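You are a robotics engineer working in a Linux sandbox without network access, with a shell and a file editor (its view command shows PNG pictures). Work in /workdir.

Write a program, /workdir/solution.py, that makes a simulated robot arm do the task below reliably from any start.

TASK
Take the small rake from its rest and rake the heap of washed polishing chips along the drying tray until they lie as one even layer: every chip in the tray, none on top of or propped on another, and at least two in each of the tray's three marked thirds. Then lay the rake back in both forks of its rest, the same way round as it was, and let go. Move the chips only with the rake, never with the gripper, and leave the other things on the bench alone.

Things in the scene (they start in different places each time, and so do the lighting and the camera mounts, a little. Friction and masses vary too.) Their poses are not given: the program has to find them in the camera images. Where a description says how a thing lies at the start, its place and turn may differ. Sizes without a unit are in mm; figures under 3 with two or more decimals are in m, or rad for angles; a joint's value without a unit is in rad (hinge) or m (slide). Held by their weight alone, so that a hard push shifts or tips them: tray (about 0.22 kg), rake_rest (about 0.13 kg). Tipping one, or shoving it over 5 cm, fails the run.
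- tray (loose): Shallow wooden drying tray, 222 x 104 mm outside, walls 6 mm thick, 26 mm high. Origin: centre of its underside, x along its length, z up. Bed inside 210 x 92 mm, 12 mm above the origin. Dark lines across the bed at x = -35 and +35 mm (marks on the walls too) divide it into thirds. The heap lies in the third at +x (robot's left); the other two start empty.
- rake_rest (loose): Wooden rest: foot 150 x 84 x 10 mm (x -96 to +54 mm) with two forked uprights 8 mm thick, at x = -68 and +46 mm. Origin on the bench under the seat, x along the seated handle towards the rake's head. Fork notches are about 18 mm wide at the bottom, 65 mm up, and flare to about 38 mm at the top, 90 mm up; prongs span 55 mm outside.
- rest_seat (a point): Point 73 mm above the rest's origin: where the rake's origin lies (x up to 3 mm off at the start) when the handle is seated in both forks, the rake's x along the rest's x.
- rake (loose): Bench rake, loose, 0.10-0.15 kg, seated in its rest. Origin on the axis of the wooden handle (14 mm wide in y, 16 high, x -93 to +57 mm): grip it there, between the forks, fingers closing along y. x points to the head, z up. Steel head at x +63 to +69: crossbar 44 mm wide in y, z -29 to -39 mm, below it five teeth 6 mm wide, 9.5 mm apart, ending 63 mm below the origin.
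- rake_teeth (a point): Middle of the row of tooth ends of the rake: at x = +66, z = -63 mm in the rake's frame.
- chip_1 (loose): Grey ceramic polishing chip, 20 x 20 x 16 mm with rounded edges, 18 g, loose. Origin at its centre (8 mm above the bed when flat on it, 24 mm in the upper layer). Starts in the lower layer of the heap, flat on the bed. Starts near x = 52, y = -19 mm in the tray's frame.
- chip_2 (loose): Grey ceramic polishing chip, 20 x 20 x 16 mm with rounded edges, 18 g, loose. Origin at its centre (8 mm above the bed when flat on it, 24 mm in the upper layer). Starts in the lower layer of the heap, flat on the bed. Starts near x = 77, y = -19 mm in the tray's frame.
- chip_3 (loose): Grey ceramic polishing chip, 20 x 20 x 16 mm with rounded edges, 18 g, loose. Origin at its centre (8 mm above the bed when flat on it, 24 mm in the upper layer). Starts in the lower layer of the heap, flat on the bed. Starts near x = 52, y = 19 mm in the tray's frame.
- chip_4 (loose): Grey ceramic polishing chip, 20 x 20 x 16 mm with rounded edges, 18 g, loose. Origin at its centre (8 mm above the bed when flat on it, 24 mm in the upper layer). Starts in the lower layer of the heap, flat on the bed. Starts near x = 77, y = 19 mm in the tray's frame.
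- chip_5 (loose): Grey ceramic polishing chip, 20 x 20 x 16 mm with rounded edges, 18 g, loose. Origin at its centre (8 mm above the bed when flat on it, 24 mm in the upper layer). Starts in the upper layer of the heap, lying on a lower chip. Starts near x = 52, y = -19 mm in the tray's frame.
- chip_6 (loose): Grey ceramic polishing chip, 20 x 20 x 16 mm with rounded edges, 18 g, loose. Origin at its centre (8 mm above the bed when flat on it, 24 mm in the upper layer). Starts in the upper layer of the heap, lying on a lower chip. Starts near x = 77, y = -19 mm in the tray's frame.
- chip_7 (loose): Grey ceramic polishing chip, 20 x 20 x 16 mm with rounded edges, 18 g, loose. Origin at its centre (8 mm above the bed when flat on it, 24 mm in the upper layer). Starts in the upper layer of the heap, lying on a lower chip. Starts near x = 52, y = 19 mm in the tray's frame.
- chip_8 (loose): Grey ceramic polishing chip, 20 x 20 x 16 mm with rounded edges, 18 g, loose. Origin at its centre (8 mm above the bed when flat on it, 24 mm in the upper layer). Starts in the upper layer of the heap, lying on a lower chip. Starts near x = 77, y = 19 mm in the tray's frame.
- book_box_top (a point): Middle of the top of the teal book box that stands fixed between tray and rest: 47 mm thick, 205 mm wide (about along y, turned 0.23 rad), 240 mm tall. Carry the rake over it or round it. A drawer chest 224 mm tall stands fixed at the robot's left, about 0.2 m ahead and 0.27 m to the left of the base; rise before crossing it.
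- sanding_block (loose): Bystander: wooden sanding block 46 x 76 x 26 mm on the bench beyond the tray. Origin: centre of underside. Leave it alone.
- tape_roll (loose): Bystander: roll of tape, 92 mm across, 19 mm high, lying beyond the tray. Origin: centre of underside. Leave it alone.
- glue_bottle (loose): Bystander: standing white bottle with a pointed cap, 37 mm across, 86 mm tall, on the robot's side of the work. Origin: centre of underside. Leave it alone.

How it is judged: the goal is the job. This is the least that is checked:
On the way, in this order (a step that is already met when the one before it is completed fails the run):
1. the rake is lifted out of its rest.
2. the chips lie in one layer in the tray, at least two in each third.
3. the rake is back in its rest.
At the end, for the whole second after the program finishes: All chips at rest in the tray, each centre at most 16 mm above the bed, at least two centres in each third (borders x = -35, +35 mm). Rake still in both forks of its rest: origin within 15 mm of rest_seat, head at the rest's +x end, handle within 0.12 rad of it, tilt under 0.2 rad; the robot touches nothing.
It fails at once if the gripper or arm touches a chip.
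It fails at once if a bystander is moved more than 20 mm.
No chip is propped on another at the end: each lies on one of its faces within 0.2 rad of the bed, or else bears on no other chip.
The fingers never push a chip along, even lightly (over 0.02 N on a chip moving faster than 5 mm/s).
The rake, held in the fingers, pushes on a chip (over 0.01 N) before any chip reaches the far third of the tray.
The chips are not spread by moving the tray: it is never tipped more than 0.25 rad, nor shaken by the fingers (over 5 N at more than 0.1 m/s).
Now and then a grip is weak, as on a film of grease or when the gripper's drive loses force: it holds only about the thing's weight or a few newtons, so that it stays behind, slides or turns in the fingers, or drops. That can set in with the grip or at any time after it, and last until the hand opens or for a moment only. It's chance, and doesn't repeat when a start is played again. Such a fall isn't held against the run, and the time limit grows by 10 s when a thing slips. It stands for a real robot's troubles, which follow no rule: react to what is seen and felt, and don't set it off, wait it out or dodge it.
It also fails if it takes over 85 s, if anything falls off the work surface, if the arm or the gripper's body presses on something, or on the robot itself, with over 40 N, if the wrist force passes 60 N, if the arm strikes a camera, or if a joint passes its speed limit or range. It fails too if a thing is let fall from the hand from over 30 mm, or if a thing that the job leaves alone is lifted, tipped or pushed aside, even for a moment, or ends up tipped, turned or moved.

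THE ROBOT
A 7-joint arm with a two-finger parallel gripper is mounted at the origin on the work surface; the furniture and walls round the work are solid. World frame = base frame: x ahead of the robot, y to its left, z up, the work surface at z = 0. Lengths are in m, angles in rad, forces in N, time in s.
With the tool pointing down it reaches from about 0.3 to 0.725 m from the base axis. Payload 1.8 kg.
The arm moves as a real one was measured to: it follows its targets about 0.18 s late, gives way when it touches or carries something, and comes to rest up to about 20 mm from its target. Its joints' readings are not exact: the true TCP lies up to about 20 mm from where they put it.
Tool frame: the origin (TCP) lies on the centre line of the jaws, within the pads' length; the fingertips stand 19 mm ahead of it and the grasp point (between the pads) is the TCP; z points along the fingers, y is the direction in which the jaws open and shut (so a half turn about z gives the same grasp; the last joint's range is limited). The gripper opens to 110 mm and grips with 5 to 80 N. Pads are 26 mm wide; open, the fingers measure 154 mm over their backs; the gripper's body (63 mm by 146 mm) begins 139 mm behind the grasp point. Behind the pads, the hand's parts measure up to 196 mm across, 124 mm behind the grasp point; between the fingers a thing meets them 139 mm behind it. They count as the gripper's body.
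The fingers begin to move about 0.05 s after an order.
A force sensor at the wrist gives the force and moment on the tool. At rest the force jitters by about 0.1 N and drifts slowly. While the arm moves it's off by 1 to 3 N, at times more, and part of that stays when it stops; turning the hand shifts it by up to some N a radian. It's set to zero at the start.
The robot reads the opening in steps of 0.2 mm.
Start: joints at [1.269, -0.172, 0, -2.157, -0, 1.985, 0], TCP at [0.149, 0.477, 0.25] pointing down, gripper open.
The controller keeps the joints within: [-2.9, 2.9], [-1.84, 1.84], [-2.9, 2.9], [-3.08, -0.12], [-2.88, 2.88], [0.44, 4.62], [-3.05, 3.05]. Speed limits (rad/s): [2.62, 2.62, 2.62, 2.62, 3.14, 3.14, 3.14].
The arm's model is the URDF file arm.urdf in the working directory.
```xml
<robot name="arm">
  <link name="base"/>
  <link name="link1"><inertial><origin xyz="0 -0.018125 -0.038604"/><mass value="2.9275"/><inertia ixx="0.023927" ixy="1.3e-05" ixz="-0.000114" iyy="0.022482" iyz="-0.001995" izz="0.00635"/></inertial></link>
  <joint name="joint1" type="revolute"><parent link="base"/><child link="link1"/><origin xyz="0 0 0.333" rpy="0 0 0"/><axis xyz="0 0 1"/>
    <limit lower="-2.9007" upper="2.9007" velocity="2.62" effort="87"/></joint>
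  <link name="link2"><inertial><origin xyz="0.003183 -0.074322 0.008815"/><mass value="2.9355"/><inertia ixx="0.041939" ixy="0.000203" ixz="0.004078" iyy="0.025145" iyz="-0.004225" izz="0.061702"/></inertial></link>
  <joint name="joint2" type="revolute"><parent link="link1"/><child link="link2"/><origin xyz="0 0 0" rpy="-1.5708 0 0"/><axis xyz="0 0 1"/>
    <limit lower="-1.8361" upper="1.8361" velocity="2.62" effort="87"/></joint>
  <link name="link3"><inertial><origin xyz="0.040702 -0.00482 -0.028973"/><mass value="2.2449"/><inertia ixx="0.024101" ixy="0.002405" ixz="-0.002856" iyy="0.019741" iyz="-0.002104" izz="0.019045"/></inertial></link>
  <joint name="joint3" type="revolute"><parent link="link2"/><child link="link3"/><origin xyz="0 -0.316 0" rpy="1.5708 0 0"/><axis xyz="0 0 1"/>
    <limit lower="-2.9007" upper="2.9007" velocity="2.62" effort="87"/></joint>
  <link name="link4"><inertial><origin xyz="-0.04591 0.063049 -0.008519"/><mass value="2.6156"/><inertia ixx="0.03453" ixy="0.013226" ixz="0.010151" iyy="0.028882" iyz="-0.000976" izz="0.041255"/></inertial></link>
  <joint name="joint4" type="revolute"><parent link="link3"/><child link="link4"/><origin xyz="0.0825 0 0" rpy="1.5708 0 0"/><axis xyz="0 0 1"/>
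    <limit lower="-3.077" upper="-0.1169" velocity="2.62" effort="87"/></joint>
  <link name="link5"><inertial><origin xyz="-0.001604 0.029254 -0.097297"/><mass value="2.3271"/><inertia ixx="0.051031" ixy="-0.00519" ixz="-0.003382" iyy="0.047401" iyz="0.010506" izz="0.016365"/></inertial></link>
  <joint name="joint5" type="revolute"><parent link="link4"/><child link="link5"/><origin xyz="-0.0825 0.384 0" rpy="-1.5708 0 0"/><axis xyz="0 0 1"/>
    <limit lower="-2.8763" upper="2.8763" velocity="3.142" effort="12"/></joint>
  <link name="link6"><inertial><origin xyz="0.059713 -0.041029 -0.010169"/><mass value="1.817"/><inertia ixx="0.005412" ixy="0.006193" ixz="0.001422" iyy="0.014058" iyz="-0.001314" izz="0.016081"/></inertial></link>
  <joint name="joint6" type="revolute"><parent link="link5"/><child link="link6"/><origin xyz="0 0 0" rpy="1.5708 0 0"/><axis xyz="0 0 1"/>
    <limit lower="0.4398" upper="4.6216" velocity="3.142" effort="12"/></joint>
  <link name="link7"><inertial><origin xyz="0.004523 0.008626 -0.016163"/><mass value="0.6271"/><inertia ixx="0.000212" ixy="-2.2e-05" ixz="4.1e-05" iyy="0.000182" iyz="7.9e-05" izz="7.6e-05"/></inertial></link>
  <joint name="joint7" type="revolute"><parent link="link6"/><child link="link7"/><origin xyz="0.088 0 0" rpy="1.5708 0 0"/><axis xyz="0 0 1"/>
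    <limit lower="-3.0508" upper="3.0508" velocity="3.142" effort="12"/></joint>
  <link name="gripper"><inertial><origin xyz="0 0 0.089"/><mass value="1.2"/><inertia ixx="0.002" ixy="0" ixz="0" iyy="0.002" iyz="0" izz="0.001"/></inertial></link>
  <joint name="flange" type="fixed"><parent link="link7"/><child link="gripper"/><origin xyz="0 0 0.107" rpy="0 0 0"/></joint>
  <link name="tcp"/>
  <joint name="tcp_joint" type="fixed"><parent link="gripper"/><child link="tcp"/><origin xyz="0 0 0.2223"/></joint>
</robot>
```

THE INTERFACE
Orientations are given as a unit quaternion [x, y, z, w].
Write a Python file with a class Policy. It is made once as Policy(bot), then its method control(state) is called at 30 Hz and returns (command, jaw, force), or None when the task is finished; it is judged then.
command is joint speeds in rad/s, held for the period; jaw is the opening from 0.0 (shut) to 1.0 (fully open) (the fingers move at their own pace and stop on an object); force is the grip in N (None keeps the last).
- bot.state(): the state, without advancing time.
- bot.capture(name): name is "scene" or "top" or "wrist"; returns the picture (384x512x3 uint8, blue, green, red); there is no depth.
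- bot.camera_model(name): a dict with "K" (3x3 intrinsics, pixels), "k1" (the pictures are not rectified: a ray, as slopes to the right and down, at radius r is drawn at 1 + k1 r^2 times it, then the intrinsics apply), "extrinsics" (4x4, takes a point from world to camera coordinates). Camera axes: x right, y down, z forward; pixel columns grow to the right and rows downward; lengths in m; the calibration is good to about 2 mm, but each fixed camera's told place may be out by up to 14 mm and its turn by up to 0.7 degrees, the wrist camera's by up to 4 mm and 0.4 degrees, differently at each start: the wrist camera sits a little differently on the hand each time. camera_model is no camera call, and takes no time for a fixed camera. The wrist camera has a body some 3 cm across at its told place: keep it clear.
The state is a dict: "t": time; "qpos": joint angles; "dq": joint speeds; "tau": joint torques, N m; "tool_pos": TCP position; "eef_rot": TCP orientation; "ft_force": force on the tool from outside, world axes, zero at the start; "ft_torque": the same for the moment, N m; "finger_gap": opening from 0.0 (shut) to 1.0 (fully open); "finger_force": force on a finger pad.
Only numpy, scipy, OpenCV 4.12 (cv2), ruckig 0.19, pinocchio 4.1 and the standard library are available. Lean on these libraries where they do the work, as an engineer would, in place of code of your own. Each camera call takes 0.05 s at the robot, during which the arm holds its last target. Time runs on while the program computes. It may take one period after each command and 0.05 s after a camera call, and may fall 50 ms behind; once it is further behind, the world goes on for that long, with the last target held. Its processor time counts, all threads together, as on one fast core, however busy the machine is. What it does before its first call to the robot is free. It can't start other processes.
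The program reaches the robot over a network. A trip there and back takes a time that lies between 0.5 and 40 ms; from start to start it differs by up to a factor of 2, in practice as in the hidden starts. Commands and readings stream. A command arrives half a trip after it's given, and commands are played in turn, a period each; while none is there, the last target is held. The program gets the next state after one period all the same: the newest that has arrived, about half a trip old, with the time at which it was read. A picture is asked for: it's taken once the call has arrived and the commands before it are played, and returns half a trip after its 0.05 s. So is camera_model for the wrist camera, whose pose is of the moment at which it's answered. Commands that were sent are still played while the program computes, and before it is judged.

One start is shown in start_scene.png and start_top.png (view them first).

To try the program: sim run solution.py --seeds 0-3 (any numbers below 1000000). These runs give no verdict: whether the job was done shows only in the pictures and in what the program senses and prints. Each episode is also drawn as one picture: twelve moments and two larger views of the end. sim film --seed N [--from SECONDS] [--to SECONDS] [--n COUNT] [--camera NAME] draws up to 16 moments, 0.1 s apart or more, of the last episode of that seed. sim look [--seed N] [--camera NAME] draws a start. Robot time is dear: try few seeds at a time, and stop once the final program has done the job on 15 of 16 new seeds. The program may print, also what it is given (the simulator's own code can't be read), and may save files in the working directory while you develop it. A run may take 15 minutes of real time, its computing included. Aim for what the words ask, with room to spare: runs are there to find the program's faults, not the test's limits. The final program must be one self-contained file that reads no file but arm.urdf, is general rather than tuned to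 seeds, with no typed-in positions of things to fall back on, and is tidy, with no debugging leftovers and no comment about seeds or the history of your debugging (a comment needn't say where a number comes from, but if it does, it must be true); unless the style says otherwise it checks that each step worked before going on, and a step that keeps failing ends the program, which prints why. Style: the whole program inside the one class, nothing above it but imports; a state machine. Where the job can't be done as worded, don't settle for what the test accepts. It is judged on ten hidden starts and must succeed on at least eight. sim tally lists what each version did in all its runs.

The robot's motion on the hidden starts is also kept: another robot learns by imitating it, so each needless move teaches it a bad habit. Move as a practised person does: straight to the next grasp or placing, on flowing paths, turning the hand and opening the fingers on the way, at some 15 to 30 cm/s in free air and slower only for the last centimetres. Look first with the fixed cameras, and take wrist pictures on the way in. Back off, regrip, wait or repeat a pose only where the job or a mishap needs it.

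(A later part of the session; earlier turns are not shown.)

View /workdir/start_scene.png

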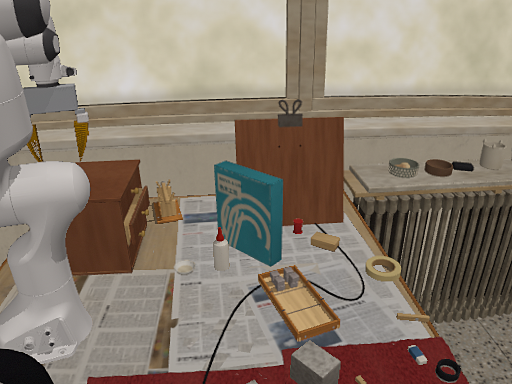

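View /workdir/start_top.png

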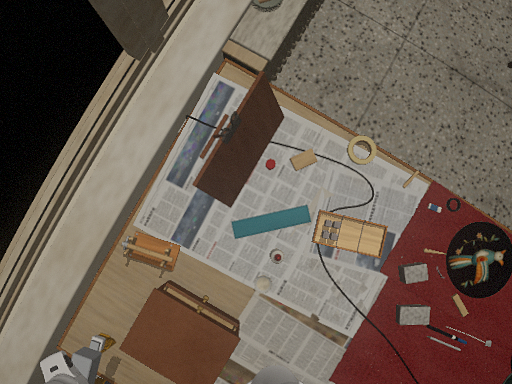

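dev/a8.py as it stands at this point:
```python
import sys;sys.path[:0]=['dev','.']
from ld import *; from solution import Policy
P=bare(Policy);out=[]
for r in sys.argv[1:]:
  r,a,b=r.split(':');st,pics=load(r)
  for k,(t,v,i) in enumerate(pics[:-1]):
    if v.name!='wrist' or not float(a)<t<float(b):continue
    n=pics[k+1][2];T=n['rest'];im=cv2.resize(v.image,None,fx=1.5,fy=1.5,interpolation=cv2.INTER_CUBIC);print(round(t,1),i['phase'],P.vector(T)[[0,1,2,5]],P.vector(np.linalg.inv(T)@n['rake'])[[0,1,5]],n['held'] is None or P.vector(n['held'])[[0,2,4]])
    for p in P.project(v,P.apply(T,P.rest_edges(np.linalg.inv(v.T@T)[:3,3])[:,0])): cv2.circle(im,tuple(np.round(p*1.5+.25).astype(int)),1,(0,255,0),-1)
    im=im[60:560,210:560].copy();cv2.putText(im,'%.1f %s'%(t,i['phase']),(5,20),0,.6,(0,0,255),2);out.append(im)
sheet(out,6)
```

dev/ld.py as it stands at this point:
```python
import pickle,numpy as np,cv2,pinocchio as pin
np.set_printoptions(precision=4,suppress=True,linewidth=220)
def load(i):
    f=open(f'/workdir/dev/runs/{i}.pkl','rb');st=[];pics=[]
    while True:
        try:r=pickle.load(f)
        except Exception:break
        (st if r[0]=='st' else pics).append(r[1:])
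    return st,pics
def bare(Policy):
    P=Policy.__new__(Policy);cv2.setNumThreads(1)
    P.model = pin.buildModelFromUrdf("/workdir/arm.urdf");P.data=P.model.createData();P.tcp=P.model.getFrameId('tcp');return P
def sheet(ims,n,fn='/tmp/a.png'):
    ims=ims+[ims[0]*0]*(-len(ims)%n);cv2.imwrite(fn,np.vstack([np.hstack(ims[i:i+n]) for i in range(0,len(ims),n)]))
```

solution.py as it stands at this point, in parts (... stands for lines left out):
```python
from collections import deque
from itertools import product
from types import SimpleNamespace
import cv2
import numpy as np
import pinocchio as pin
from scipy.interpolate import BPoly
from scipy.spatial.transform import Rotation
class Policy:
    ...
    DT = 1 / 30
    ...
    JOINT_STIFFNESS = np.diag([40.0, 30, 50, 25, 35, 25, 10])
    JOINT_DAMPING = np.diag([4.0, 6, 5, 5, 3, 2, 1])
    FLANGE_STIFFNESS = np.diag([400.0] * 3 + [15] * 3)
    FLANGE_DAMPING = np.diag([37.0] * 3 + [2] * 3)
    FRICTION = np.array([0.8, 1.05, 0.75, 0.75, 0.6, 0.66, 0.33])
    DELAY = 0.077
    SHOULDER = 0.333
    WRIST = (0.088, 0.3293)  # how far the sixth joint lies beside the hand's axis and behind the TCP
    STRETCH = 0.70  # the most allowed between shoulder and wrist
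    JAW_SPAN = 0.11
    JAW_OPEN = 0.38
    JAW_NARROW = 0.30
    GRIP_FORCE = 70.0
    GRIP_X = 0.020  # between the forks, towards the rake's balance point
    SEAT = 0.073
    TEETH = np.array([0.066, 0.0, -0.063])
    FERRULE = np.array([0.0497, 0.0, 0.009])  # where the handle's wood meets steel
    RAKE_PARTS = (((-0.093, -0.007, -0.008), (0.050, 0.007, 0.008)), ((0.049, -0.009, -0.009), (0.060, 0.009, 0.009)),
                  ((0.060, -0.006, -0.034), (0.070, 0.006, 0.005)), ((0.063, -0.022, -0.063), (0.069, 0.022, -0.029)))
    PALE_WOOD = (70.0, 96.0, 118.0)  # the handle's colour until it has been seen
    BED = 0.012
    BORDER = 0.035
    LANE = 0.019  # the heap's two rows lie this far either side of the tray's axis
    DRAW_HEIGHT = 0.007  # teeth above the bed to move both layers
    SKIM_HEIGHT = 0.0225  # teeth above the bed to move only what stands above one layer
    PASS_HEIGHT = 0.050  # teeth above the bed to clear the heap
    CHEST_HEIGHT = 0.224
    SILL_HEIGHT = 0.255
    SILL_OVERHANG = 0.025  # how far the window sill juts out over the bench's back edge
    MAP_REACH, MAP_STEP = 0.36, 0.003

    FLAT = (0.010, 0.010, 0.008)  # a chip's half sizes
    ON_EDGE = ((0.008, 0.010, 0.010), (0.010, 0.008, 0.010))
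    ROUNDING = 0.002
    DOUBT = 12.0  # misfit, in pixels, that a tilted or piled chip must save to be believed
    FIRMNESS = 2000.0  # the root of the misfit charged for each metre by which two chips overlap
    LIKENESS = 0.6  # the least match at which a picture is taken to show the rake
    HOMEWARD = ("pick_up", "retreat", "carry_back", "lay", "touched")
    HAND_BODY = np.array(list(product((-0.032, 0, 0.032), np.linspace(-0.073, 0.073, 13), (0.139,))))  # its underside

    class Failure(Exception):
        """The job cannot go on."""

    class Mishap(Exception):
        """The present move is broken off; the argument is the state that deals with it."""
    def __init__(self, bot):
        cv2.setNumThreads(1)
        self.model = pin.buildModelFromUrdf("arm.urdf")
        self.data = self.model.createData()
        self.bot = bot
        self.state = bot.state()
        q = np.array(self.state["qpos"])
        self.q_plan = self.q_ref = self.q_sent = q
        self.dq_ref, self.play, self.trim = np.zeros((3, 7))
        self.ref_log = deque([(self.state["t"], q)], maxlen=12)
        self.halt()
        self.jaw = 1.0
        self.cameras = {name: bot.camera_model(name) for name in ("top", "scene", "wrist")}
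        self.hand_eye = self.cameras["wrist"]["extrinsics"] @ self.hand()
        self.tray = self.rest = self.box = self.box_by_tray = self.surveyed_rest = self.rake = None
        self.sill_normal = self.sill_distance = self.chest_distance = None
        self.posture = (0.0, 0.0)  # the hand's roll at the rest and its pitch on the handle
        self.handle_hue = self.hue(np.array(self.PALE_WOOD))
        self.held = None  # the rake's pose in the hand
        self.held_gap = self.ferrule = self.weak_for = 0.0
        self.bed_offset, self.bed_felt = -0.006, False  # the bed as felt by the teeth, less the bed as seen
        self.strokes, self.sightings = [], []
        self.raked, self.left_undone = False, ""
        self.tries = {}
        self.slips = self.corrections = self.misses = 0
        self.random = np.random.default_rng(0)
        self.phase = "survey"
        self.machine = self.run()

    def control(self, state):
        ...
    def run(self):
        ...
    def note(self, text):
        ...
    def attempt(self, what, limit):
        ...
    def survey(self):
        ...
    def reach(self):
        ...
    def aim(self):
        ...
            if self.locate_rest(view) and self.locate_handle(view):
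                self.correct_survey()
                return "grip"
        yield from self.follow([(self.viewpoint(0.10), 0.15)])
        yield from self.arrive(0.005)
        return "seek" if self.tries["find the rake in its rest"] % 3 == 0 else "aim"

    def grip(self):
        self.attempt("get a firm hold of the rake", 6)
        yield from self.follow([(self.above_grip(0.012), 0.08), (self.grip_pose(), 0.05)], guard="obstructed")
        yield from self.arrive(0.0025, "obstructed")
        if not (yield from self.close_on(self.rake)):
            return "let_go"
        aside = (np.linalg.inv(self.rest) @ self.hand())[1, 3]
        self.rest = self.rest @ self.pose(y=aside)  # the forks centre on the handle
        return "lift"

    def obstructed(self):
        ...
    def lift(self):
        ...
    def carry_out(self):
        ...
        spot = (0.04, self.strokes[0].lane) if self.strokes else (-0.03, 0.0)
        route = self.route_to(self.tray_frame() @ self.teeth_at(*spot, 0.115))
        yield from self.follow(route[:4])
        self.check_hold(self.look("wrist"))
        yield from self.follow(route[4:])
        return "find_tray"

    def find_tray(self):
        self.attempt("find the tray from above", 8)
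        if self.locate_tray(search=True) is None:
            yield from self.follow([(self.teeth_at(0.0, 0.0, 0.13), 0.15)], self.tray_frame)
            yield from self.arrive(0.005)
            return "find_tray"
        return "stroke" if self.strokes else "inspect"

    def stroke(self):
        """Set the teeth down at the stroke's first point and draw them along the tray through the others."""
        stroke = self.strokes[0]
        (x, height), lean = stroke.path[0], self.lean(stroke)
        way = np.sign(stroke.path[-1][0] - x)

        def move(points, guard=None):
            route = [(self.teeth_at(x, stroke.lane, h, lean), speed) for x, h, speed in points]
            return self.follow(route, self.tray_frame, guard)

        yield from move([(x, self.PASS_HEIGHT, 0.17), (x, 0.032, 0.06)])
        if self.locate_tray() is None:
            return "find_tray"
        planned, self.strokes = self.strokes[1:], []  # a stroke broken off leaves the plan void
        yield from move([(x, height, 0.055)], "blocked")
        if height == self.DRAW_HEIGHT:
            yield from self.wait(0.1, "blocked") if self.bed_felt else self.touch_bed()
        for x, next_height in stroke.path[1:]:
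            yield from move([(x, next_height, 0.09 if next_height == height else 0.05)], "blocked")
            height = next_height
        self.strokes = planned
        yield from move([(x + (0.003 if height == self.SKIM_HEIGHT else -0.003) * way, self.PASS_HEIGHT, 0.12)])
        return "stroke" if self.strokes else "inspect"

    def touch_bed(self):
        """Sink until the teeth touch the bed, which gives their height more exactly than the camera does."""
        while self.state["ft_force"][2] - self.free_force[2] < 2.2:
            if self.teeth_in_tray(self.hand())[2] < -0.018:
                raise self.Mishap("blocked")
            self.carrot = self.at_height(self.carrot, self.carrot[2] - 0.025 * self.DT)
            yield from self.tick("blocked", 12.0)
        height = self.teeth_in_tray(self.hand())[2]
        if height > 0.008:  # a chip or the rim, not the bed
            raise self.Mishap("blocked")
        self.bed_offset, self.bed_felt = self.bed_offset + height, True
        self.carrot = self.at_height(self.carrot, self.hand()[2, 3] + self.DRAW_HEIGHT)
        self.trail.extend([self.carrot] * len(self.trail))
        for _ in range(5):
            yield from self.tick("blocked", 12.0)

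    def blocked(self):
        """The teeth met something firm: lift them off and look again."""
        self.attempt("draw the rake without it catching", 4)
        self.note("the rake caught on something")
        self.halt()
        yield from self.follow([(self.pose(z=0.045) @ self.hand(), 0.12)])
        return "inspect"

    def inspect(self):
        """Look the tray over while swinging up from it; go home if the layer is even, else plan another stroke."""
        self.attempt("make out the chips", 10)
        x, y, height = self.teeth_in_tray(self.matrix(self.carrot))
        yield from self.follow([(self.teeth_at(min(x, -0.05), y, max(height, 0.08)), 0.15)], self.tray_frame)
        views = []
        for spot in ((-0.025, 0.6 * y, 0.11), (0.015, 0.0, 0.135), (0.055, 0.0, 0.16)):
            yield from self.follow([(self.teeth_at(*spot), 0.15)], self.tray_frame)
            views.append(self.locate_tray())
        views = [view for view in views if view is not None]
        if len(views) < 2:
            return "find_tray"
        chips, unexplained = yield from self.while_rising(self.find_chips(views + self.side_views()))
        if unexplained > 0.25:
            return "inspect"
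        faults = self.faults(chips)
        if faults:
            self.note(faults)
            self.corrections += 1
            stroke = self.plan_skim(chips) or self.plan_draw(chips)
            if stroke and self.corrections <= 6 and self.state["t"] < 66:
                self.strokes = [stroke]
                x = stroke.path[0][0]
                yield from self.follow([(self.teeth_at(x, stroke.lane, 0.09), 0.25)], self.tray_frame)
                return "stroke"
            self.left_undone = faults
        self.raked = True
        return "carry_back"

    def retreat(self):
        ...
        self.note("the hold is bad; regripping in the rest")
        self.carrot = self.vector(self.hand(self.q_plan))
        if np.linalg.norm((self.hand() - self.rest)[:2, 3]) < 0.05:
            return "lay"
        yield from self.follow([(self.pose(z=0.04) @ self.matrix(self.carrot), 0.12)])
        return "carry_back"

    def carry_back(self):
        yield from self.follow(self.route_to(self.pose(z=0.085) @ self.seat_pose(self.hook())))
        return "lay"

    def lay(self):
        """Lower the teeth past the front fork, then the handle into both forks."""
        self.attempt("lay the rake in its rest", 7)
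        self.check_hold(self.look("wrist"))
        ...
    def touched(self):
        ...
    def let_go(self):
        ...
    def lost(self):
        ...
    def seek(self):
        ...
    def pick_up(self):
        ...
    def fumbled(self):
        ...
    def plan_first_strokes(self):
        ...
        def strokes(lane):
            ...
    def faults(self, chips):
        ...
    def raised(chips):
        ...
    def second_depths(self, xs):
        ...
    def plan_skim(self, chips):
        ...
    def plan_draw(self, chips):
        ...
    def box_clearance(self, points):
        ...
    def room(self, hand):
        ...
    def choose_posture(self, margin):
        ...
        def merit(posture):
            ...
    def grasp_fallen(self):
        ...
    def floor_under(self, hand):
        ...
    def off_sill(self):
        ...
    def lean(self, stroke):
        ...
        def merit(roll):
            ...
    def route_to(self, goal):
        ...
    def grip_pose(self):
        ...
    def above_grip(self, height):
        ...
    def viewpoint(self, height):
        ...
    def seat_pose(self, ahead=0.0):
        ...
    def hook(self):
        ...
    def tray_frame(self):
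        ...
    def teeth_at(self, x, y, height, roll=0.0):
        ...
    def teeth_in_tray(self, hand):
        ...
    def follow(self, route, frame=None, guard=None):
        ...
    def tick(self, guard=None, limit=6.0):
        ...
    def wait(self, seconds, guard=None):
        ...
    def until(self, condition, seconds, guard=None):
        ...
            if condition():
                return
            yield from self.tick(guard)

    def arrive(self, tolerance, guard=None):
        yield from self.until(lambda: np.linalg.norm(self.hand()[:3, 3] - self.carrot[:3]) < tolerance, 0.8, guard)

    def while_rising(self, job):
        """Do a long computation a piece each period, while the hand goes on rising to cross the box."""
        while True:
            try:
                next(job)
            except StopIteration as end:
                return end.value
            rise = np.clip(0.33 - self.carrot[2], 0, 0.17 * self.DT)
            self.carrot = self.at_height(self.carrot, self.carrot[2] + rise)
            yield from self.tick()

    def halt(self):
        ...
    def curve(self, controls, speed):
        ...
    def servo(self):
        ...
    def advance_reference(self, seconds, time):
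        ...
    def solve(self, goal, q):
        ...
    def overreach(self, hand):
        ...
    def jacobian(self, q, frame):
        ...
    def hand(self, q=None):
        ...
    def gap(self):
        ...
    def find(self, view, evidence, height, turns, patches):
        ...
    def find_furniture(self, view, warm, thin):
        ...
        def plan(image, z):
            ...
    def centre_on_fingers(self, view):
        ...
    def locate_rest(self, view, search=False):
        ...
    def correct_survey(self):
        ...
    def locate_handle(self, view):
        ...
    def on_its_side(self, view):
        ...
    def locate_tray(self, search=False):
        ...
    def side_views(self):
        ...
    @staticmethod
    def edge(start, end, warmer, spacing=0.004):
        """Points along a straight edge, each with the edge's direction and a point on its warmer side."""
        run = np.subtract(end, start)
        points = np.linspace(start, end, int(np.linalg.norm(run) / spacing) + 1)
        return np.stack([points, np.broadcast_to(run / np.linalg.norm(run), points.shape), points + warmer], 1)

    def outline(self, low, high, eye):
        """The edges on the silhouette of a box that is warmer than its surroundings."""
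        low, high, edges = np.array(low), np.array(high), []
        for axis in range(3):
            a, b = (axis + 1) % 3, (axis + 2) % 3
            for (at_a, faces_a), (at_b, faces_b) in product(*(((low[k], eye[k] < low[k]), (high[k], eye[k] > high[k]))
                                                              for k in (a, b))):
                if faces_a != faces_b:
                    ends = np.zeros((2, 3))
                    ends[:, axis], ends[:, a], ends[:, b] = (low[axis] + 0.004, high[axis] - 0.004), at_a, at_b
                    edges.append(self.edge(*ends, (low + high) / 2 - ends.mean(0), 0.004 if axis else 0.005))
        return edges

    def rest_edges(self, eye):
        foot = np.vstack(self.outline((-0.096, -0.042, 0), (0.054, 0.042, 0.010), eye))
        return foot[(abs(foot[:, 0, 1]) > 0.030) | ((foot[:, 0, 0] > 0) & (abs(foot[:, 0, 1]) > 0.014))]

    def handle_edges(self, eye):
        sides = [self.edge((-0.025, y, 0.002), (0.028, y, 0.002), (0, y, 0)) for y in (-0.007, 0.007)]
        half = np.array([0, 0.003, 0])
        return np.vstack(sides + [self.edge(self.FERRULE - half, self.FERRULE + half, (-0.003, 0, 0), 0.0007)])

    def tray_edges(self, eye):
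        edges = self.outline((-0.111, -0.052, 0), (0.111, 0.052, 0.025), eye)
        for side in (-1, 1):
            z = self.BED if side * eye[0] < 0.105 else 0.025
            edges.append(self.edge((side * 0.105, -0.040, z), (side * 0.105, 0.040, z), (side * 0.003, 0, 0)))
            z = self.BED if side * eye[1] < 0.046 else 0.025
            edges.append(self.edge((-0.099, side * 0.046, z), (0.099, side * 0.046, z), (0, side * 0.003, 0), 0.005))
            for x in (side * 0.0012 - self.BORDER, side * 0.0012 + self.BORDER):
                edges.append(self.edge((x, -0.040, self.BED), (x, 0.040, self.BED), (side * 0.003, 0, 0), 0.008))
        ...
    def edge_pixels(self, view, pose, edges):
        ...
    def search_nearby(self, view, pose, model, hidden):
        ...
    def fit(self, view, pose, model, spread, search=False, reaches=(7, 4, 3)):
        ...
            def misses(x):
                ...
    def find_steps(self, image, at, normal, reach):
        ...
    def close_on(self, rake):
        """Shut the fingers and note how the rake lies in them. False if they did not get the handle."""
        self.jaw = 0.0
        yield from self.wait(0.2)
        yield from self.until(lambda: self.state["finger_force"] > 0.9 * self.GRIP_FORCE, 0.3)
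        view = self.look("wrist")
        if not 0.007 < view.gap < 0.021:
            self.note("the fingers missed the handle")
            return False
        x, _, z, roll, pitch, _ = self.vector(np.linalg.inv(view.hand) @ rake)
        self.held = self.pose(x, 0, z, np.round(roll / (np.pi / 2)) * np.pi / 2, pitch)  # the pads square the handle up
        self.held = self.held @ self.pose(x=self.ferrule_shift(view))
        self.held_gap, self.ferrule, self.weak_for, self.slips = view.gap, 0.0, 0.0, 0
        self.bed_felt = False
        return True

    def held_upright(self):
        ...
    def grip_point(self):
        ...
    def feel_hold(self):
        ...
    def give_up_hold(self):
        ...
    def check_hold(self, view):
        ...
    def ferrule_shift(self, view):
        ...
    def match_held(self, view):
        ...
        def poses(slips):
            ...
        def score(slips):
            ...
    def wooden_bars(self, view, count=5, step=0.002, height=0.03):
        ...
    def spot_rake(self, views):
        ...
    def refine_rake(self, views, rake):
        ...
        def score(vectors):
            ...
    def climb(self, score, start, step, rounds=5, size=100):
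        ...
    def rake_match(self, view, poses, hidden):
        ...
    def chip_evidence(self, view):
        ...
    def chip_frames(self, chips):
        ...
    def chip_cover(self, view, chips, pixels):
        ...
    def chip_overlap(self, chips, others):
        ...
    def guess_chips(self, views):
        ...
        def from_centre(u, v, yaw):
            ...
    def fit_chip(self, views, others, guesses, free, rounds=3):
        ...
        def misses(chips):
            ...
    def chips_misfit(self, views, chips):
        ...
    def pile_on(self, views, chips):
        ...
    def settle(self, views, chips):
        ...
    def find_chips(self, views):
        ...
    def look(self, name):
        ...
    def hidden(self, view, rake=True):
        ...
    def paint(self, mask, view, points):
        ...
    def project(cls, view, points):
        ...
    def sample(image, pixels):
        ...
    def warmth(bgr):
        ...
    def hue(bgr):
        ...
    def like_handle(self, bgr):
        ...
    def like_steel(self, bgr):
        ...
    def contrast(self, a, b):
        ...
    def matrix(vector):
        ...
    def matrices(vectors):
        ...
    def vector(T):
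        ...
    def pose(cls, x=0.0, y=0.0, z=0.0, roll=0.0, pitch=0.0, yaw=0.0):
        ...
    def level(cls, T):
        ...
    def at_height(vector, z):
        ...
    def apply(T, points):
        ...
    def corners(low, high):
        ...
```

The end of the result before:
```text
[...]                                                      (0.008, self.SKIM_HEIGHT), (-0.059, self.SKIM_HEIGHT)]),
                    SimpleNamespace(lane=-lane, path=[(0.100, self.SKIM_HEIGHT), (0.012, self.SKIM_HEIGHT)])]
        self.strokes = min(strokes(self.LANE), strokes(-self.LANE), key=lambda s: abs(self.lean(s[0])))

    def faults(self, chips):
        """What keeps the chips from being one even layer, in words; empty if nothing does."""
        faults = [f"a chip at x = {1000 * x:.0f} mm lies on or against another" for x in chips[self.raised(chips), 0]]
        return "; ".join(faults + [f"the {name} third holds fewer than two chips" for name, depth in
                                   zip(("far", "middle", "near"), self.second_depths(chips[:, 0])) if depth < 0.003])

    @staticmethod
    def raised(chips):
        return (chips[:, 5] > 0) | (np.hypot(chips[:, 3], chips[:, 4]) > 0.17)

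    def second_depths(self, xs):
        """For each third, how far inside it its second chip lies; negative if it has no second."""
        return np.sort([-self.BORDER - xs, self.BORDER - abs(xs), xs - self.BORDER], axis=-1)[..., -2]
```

```bash
cd /workdir && python3 - <<'E'
s=open('solution.py').read()
def rep(a,b,n=1):
    global s
    assert s.count(a)==n,(a,s.count(a))
    s=s.replace(a,b)
rep("self.bed_offset, self.bed_felt = -0.006, False","self.bed_offset = -0.006")
rep('''self.wait(0.1, "blocked") if self.bed_felt else self.touch_bed()''',"self.touch_bed()")
rep("self.bed_offset, self.bed_felt = self.bed_offset + height, True","self.bed_offset += height")
rep("        self.bed_felt = False\n","")
rep('''            self.left_undone = faults
        self.raked = True
''','''        self.raked, self.left_undone = True, faults
''')
i=s.index("    def touch_bed");j=s.index("    def blocked");m=s[i:j];s=s[:i]+s[j:]
rep("    def while_rising",m+"    def while_rising")
rep('''        """Sink until the teeth touch the bed, which gives their height more exactly than the camera does."""
''','''        """Sink until the teeth touch the bed, which gives their height more exactly than the camera does."""
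''')
rep('''    def grip(self):
''','''    def grip(self):
        """Sink between the forks and shut the fingers on the handle."""
''')
rep('''    def find_tray(self):
''','''    def find_tray(self):
        """Measure the tray with the wrist camera; if that fails, look again from over its middle."""
''')
rep('''    def carry_back(self):
''','''    def carry_back(self):
        """Over the box to above the rest."""
''')
rep("    HOMEWARD =","\n    HOMEWARD =")
rep('''"lay", "touched")
''','''"lay", "touched")  # states on the way back to the rest
''')
open('solution.py','w').write(s)
E
pyflakes solution.py; awk 'length>120' solution.py; grep -n "bed_felt\|dbg\|seed" solution.py; sim run solution.py --seeds 100-107
```

```text
seed 100: ran (29.82 s, 4.77 s of it while the program computed)
  peaks (forces smoothed over 0.04 s; joint_speed as a share of its limit): {'wrist_N': 2.29, 'joint_speed': 0.37}
  printed:
    Stopped in state 'seek' at 28.4 s: could not find and pick up the fallen rake in 5 tries
seed 101: ran (23.44 s, 0.13 s of it while the program computed)
  peaks (forces smoothed over 0.04 s; joint_speed as a share of its limit): {'wrist_N': 2.89, 'joint_speed': 0.29}
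seed 102: ran (23.42 s, 0.12 s of it while the program computed)
  peaks (forces smoothed over 0.04 s; joint_speed as a share of its limit): {'wrist_N': 3.6, 'joint_speed': 0.24}
seed 103: ran (36.53 s, 1.2 s of it while the program computed)
  peaks (forces smoothed over 0.04 s; joint_speed as a share of its limit): {'wrist_N': 4.85, 'joint_speed': 0.43}
seed 104: ran (22.61 s, 0.14 s of it while the program computed)
  peaks (forces smoothed over 0.04 s; joint_speed as a share of its limit): {'wrist_N': 2.77, 'joint_speed': 0.26}
seed 105: ran (25.47 s, 0.21 s of it while the program computed)
  peaks (forces smoothed over 0.04 s; joint_speed as a share of its limit): {'wrist_N': 2.66, 'joint_speed': 0.28}
  printed:
    11.4 s: the rake slipped in the fingers, its teeth by 7 mm
seed 106: ran (22.72 s, 0.12 s of it while the program computed)
  peaks (forces smoothed over 0.04 s; joint_speed as a share of its limit): {'wrist_N': 2.88, 'joint_speed': 0.25}
seed 107: ran (22.37 s, 0.13 s of it while the program computed)
  peaks (forces smoothed over 0.04 s; joint_speed as a share of its limit): {'wrist_N': 3.96, 'joint_speed': 0.33}
seed 100 drawn, picture: /workdir/pics/film_58_100.png
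seed 101 drawn, picture: /workdir/pics/film_58_101.png
seed 102 drawn, picture: /workdir/pics/film_58_102.png
seed 103 drawn, picture: /workdir/pics/film_58_103.png
seed 104 drawn, picture: /workdir/pics/film_58_104.png
seed 105 drawn, picture: /workdir/pics/film_58_105.png
seed 106 drawn, picture: /workdir/pics/film_58_106.png
seed 107 drawn, picture: /workdir/pics/film_58_107.png
8 run
```

View /workdir/pics/film_58_100.png

View /workdir/pics/film_58_103.png

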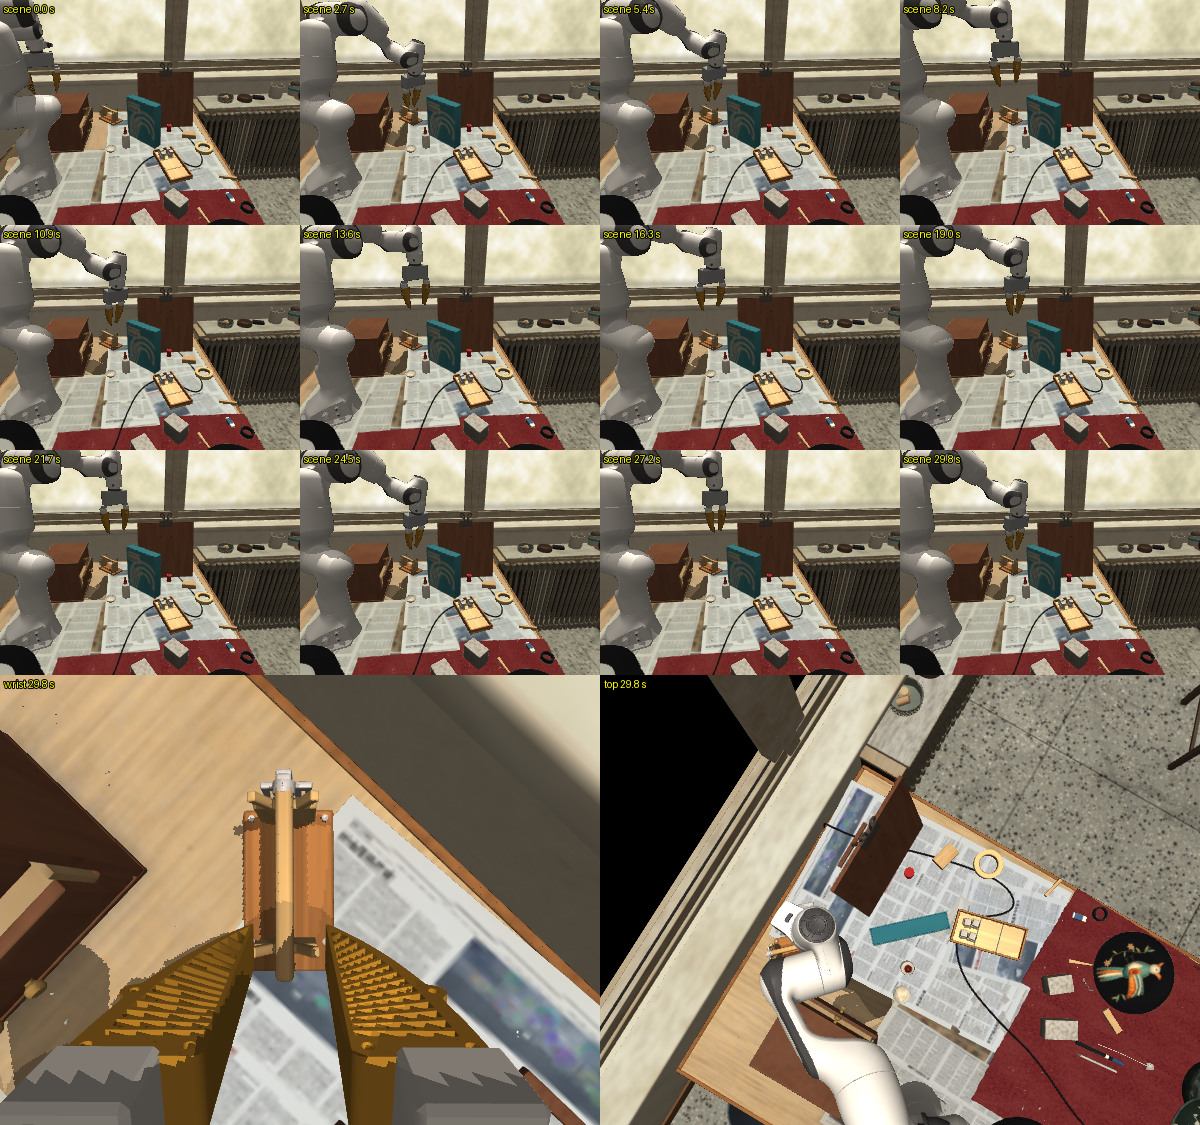

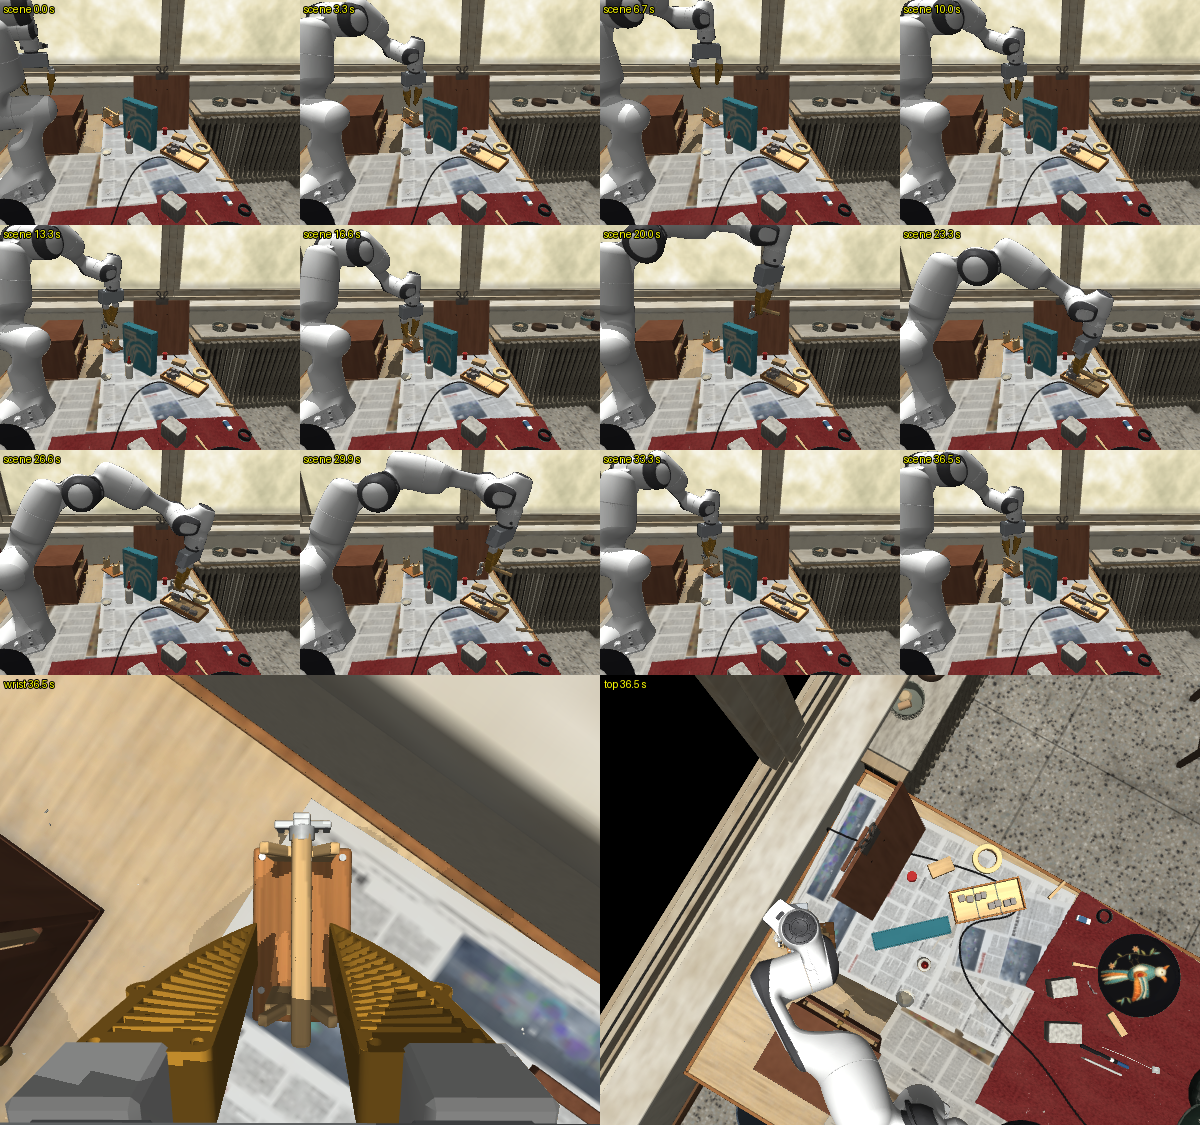

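```bash
cd /workdir && (cat solution.py dev/logger.py; echo "
Policy.seek = Policy.grip = lambda s: (_ for _ in ()).throw(s.Failure('early stop'))") > dev/try.py; sim run dev/try.py --seeds 100,103 | tee /tmp/o.txt | grep -v drawn; python3 dev/a8.py $(grep RUN /tmp/o.txt | awk '{print $2":1:6"}')
```

View /tmp/a.png

```text
seed 100: ran (7.96 s, 0.07 s of it while the program computed)
  peaks (forces smoothed over 0.04 s; joint_speed as a share of its limit): {'wrist_N': 1.98, 'joint_speed': 0.37}
  printed:
    RUN ffa
      fit 2.68 aim wrist handle_edges None
      fit 4.18 aim wrist handle_edges None
      fit 5.72 aim wrist handle_edges None
    Stopped in state 'seek' at 6.6 s: early stop
    reach@0.0 aim@1.9 seek@6.6 bed -6.0 [ 0.   -0.25]
seed 103: ran (4.08 s, 0.07 s of it while the program computed)
  peaks (forces smoothed over 0.04 s; joint_speed as a share of its limit): {'wrist_N': 1.94, 'joint_speed': 0.28}
  printed:
    RUN 23f
    Stopped in state 'grip' at 2.7 s: early stop
    reach@0.0 aim@2.0 grip@2.6 bed -6.0 [ 0.  -0.2]
2 run
1.9 aim [ 0.4852  0.3632 -0.0033  1.7796] [-0.  0.  0.] True
2.7 aim [ 0.4838  0.3569 -0.0009  1.787 ] [ 0.0058 -0.0027 -0.0074] True
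3.6 aim [0.4839 0.3551 0.0025 1.7871] [-0.  0.  0.] True
4.2 aim [0.4838 0.3559 0.0013 1.7926] [-0.0008  0.0001 -0.0055] True
5.1 aim [0.4843 0.3548 0.0026 1.7849] [-0.  0.  0.] True
5.7 aim [0.4838 0.3559 0.0005 1.7855] [-0.0011 -0.0003 -0.0006] True
2.0 aim [0.5234 0.348  0.0026 1.6348] [-0.  0.  0.] True
2.7 aim [0.5216 0.3528 0.0021 1.6411] [ 0.0006  0.0018 -0.0006] True
```

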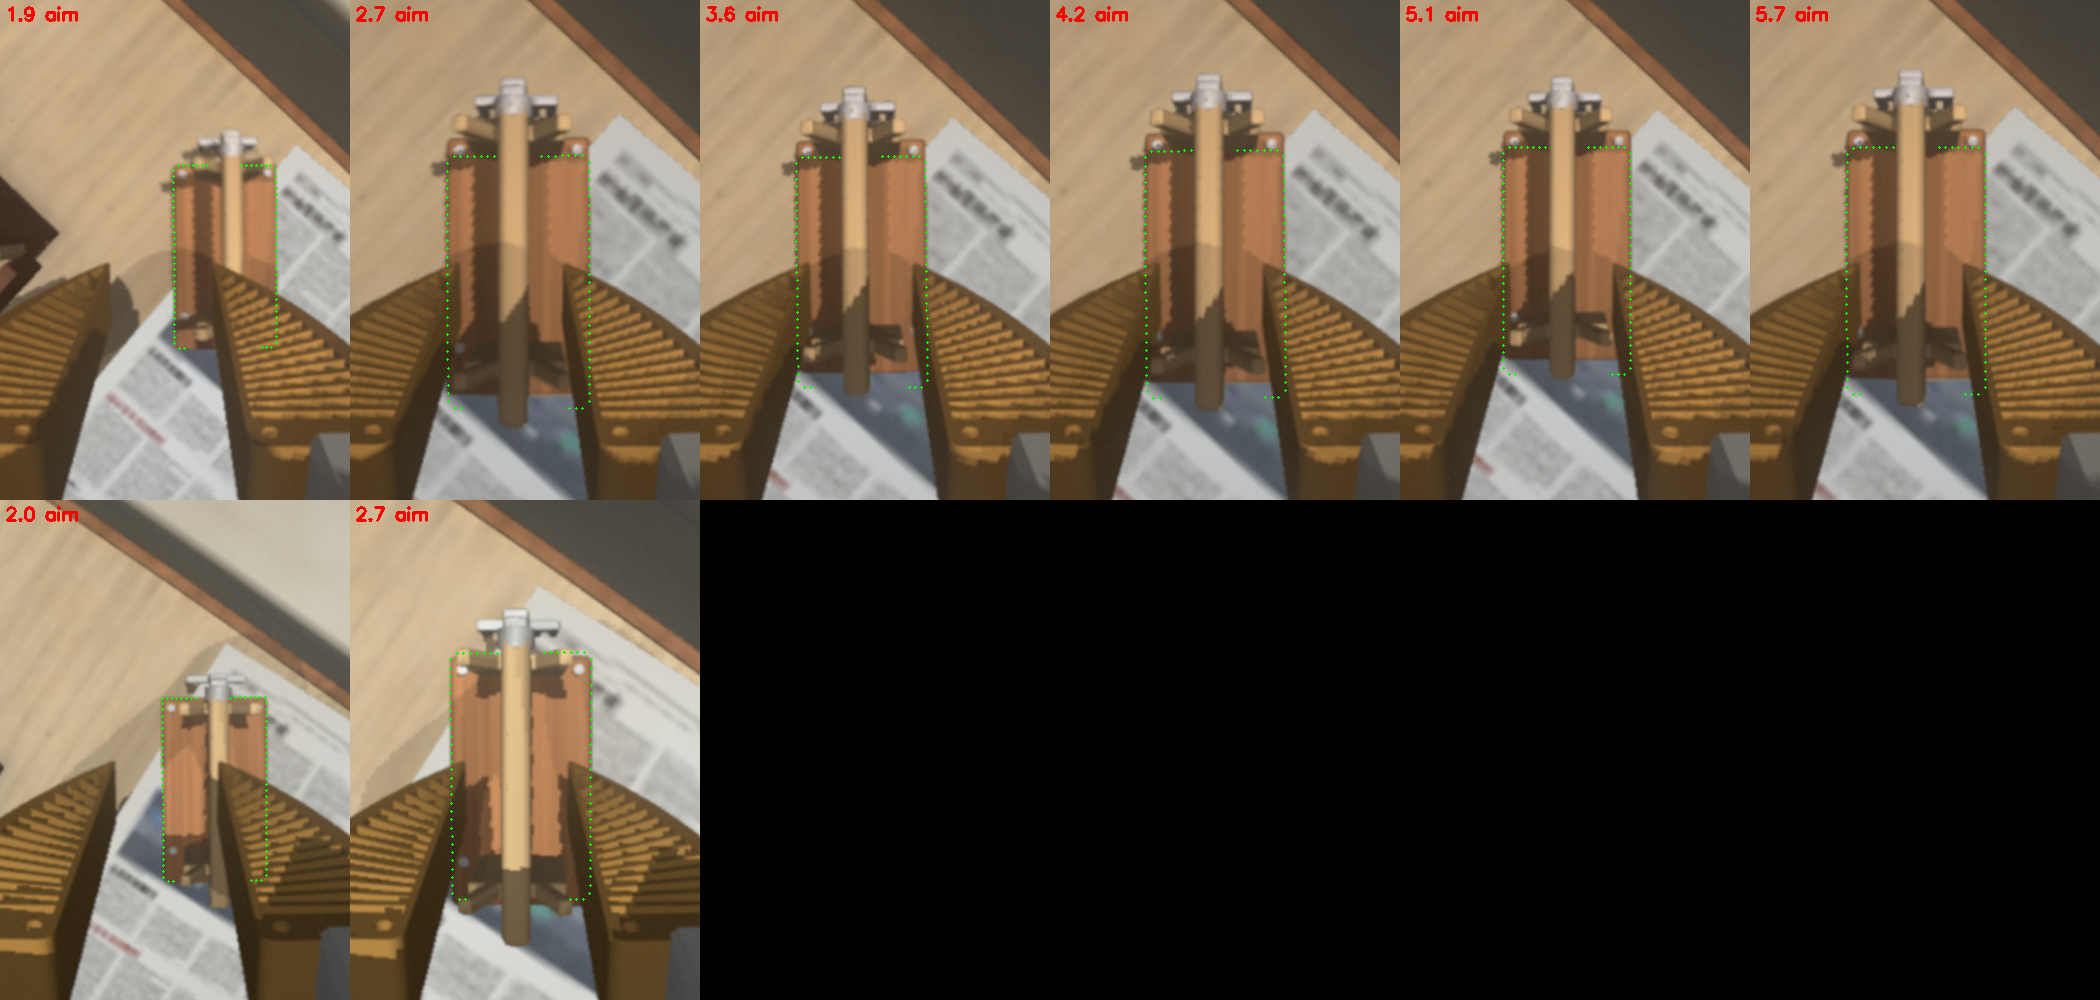

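```bash
cd /workdir && cp solution.py dev/v10.py && python3 - <<'E'
s=open('solution.py').read()
i=s.index("    def rest_edges");j=s.index("    def handle_edges")
s=s[:i]+'''    def rest_edges(self, eye):
        """The foot's outline where forks and handle leave it in view and, seen from behind, the front fork's root."""
        edges = np.vstack(self.outline((-0.096, -0.042, 0), (0.054, 0.042, 0.010), eye, 0.002))
        shown = abs(edges[:, 0, 1]) > 0.014
        for x in (-0.072, -0.064, 0.042, 0.050):
            share = (x - edges[:, 0, 0]) / (eye[0] - edges[:, 0, 0] + 1e-9)
            _, y, z = (edges[:, 0] + share[:, None] * (eye - edges[:, 0])).T
            shown &= (share < 0) | (z > 0.094) | (abs(y) > np.interp(z, (0.055, 0.09), (0.024, 0.031)))
        root = [self.edge((0.042, side * 0.011, 0.01), (0.042, side * 0.017, 0.01), (-0.003, 0, 0), 0.0015)
                for side in (-1, 1) if eye[0] < 0.03]
        return np.vstack([edges[shown], *root])

'''+s[j:]
s=s.replace("def outline(self, low, high, eye):","def outline(self, low, high, eye, end_spacing=0.004):").replace("0.004 if axis else 0.005","end_spacing if axis else 0.005")
open('solution.py','w').write(s)
E
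cat > dev/t_rest.py <<'E'
import sys,time,glob,os;sys.path[:0]=['dev','.']
from ld import *; import solution, v10
from multiprocessing import Pool
def one(r):
    st,pics=load(r);out=[]
    if len(pics)<4 or not hasattr(pics[2][1],'gap'):return ''
    for M in(v10,solution):
        P=bare(M.Policy);P.held=None;P.rest=pics[1][2]['rest'];o=[];prev=None
        for t,v,i in pics[:-2]:
            if v.name!='wrist' or i['phase'] not in('aim','let_go'):continue
            first=i['phase']=='aim' and (prev is None or prev[0]!='aim' or not prev[1]);prev=(i['phase'],first)
            ok=P.locate_rest(v,first)
            if not ok: o.append('R!');ok=P.locate_rest(v,True)
            if first:
                if not o: a=P.rest.copy()
                continue
            o.append('%.1f/z%.0f'%((np.linalg.inv(P.rest)@P.rake)[0,3]*1e3,P.rest[2,3]*1e3) if P.locate_handle(v) else 'H!')
        out.append(' '.join(o[:5]))
    return '%s eye %.0f | %-48s | %s'%(r,(np.linalg.inv(pics[3][1].T@P.rest))[0,3]*1e3,*out)
with Pool(4) as p:print('\n'.join(p.map(one,[os.path.basename(f)[:-4] for f in sorted(glob.glob('dev/runs/???.pkl'))])))
E
OMP_NUM_THREADS=1 python3 dev/t_rest.py
```

```text
02f eye 6 | 0.1/z3 R! 10.5/z3 10.9/z1 1.2/z4                 | -1.2/z2 -0.9/z3 -0.3/z5 -10.2/z5 -9.8/z5
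03f eye 87 | 3.3/z-0 -0.6/z-0 -0.5/z-0 -0.1/z-0               | 3.3/z-1 -0.6/z-0 -0.5/z-0 -0.1/z-1
04a eye 35 | -1.4/z2 1.3/z4                                   | -1.3/z2 1.4/z5
05f eye 92 | 3.8/z4 0.2/z4                                    | 3.7/z4 0.2/z3
11b eye 88 | -1.0/z2 0.4/z4                                   | -1.0/z1 0.3/z3
11d eye 93 | 3.3/z3 -0.8/z5                                   | 3.3/z3 -0.9/z5
13b eye 91 | 0.9/z4 0.8/z5 0.8/z5 0.2/z5                      | 0.9/z5 0.8/z4 0.8/z4 0.2/z4
173 eye 95 | -1.3/z3 -1.9/z3                                  | -1.3/z3 -1.9/z2
23f eye 24 | 0.6/z2                                           | 2.3/z3
299 eye 52 | -0.6/z2                                          | -0.7/z2
2ae eye -59 | 12.6/z1 -0.7/z1                                  | 2.1/z3 -11.2/z3
348 eye -26 | 2.3/z-1 -0.7/z-1                                 | 2.0/z1 -1.0/z1
39e eye 96 | 1.2/z2 -2.9/z5                                   | 1.2/z2 -2.9/z5
498 eye 87 | -0.9/z2 0.7/z2                                   | -0.9/z2 0.7/z1
4dc eye 97 | -1.2/z5 -2.0/z5                                  | -1.2/z5 -2.0/z5
52e eye 72 | 0.8/z1 0.5/z4                                    | 0.7/z0 0.5/z5
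60d eye 86 | -1.2/z6                                          | -1.1/z6
68a eye 54 | -2.3/z3 0.0/z5 0.4/z4 -0.3/z5                    | -2.4/z2 0.1/z5 0.4/z4 -0.3/z5
6e8 eye 60 | 1.1/z5 -0.6/z6                                   | 1.1/z5 -0.6/z5
6f2 eye 91 | 1.6/z1 -0.4/z1 -0.3/z1 0.5/z1                    | 1.6/z1 -0.4/z1 -0.3/z1 0.5/z0
751 eye 38 | 3.5/z6 -0.4/z6                                   | 3.5/z5 -0.4/z5
792 eye 92 | -2.3/z-0 -0.7/z0                                 | -2.3/z-1 -0.7/z-0
83b eye 99 | 2.2/z4 0.9/z4                                    | 2.2/z4 0.9/z4
897 eye 102 | 3.4/z5 3.5/z4 3.4/z5 0.1/z4 -0.0/z5              | 3.4/z4 3.5/z3 3.4/z5 0.1/z4 -0.0/z5
952 eye 95 | 2.2/z6 -1.6/z6                                   | 2.2/z6 -1.6/z6
acb eye 90 | 2.3/z5 -0.1/z5 -0.1/z4 -0.0/z5                   | 2.4/z5 -0.1/z5 -0.0/z4 -0.0/z5
c02 eye 98 | 3.4/z4 -2.4/z4                                   | 3.4/z4 -2.4/z5
c0a eye 87 | 3.0/z4 -8.6/z4 -8.7/z4 0.7/z4                    | 3.0/z4 -8.5/z4 -8.7/z3 0.7/z3
c8c eye 83 | 2.9/z6                                           | 2.9/z6
f35 eye 86 | 2.1/z6 0.7/z6 0.5/z6 0.3/z6                      | 2.1/z6 0.7/z6 0.6/z6 0.2/z6
f3a eye 99 | 3.7/z1 -0.7/z2                                   | 3.7/z-0 -0.7/z1
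f48 eye 113 | 0.9/z3 -2.5/z4                                   | 0.9/z3 -2.3/z4
f4d eye 88 | -1.8/z1                                          | -1.8/z1
ffa eye -2 | H! H! H!                                         | 3.7/z3 3.2/z4 2.9/z4
```

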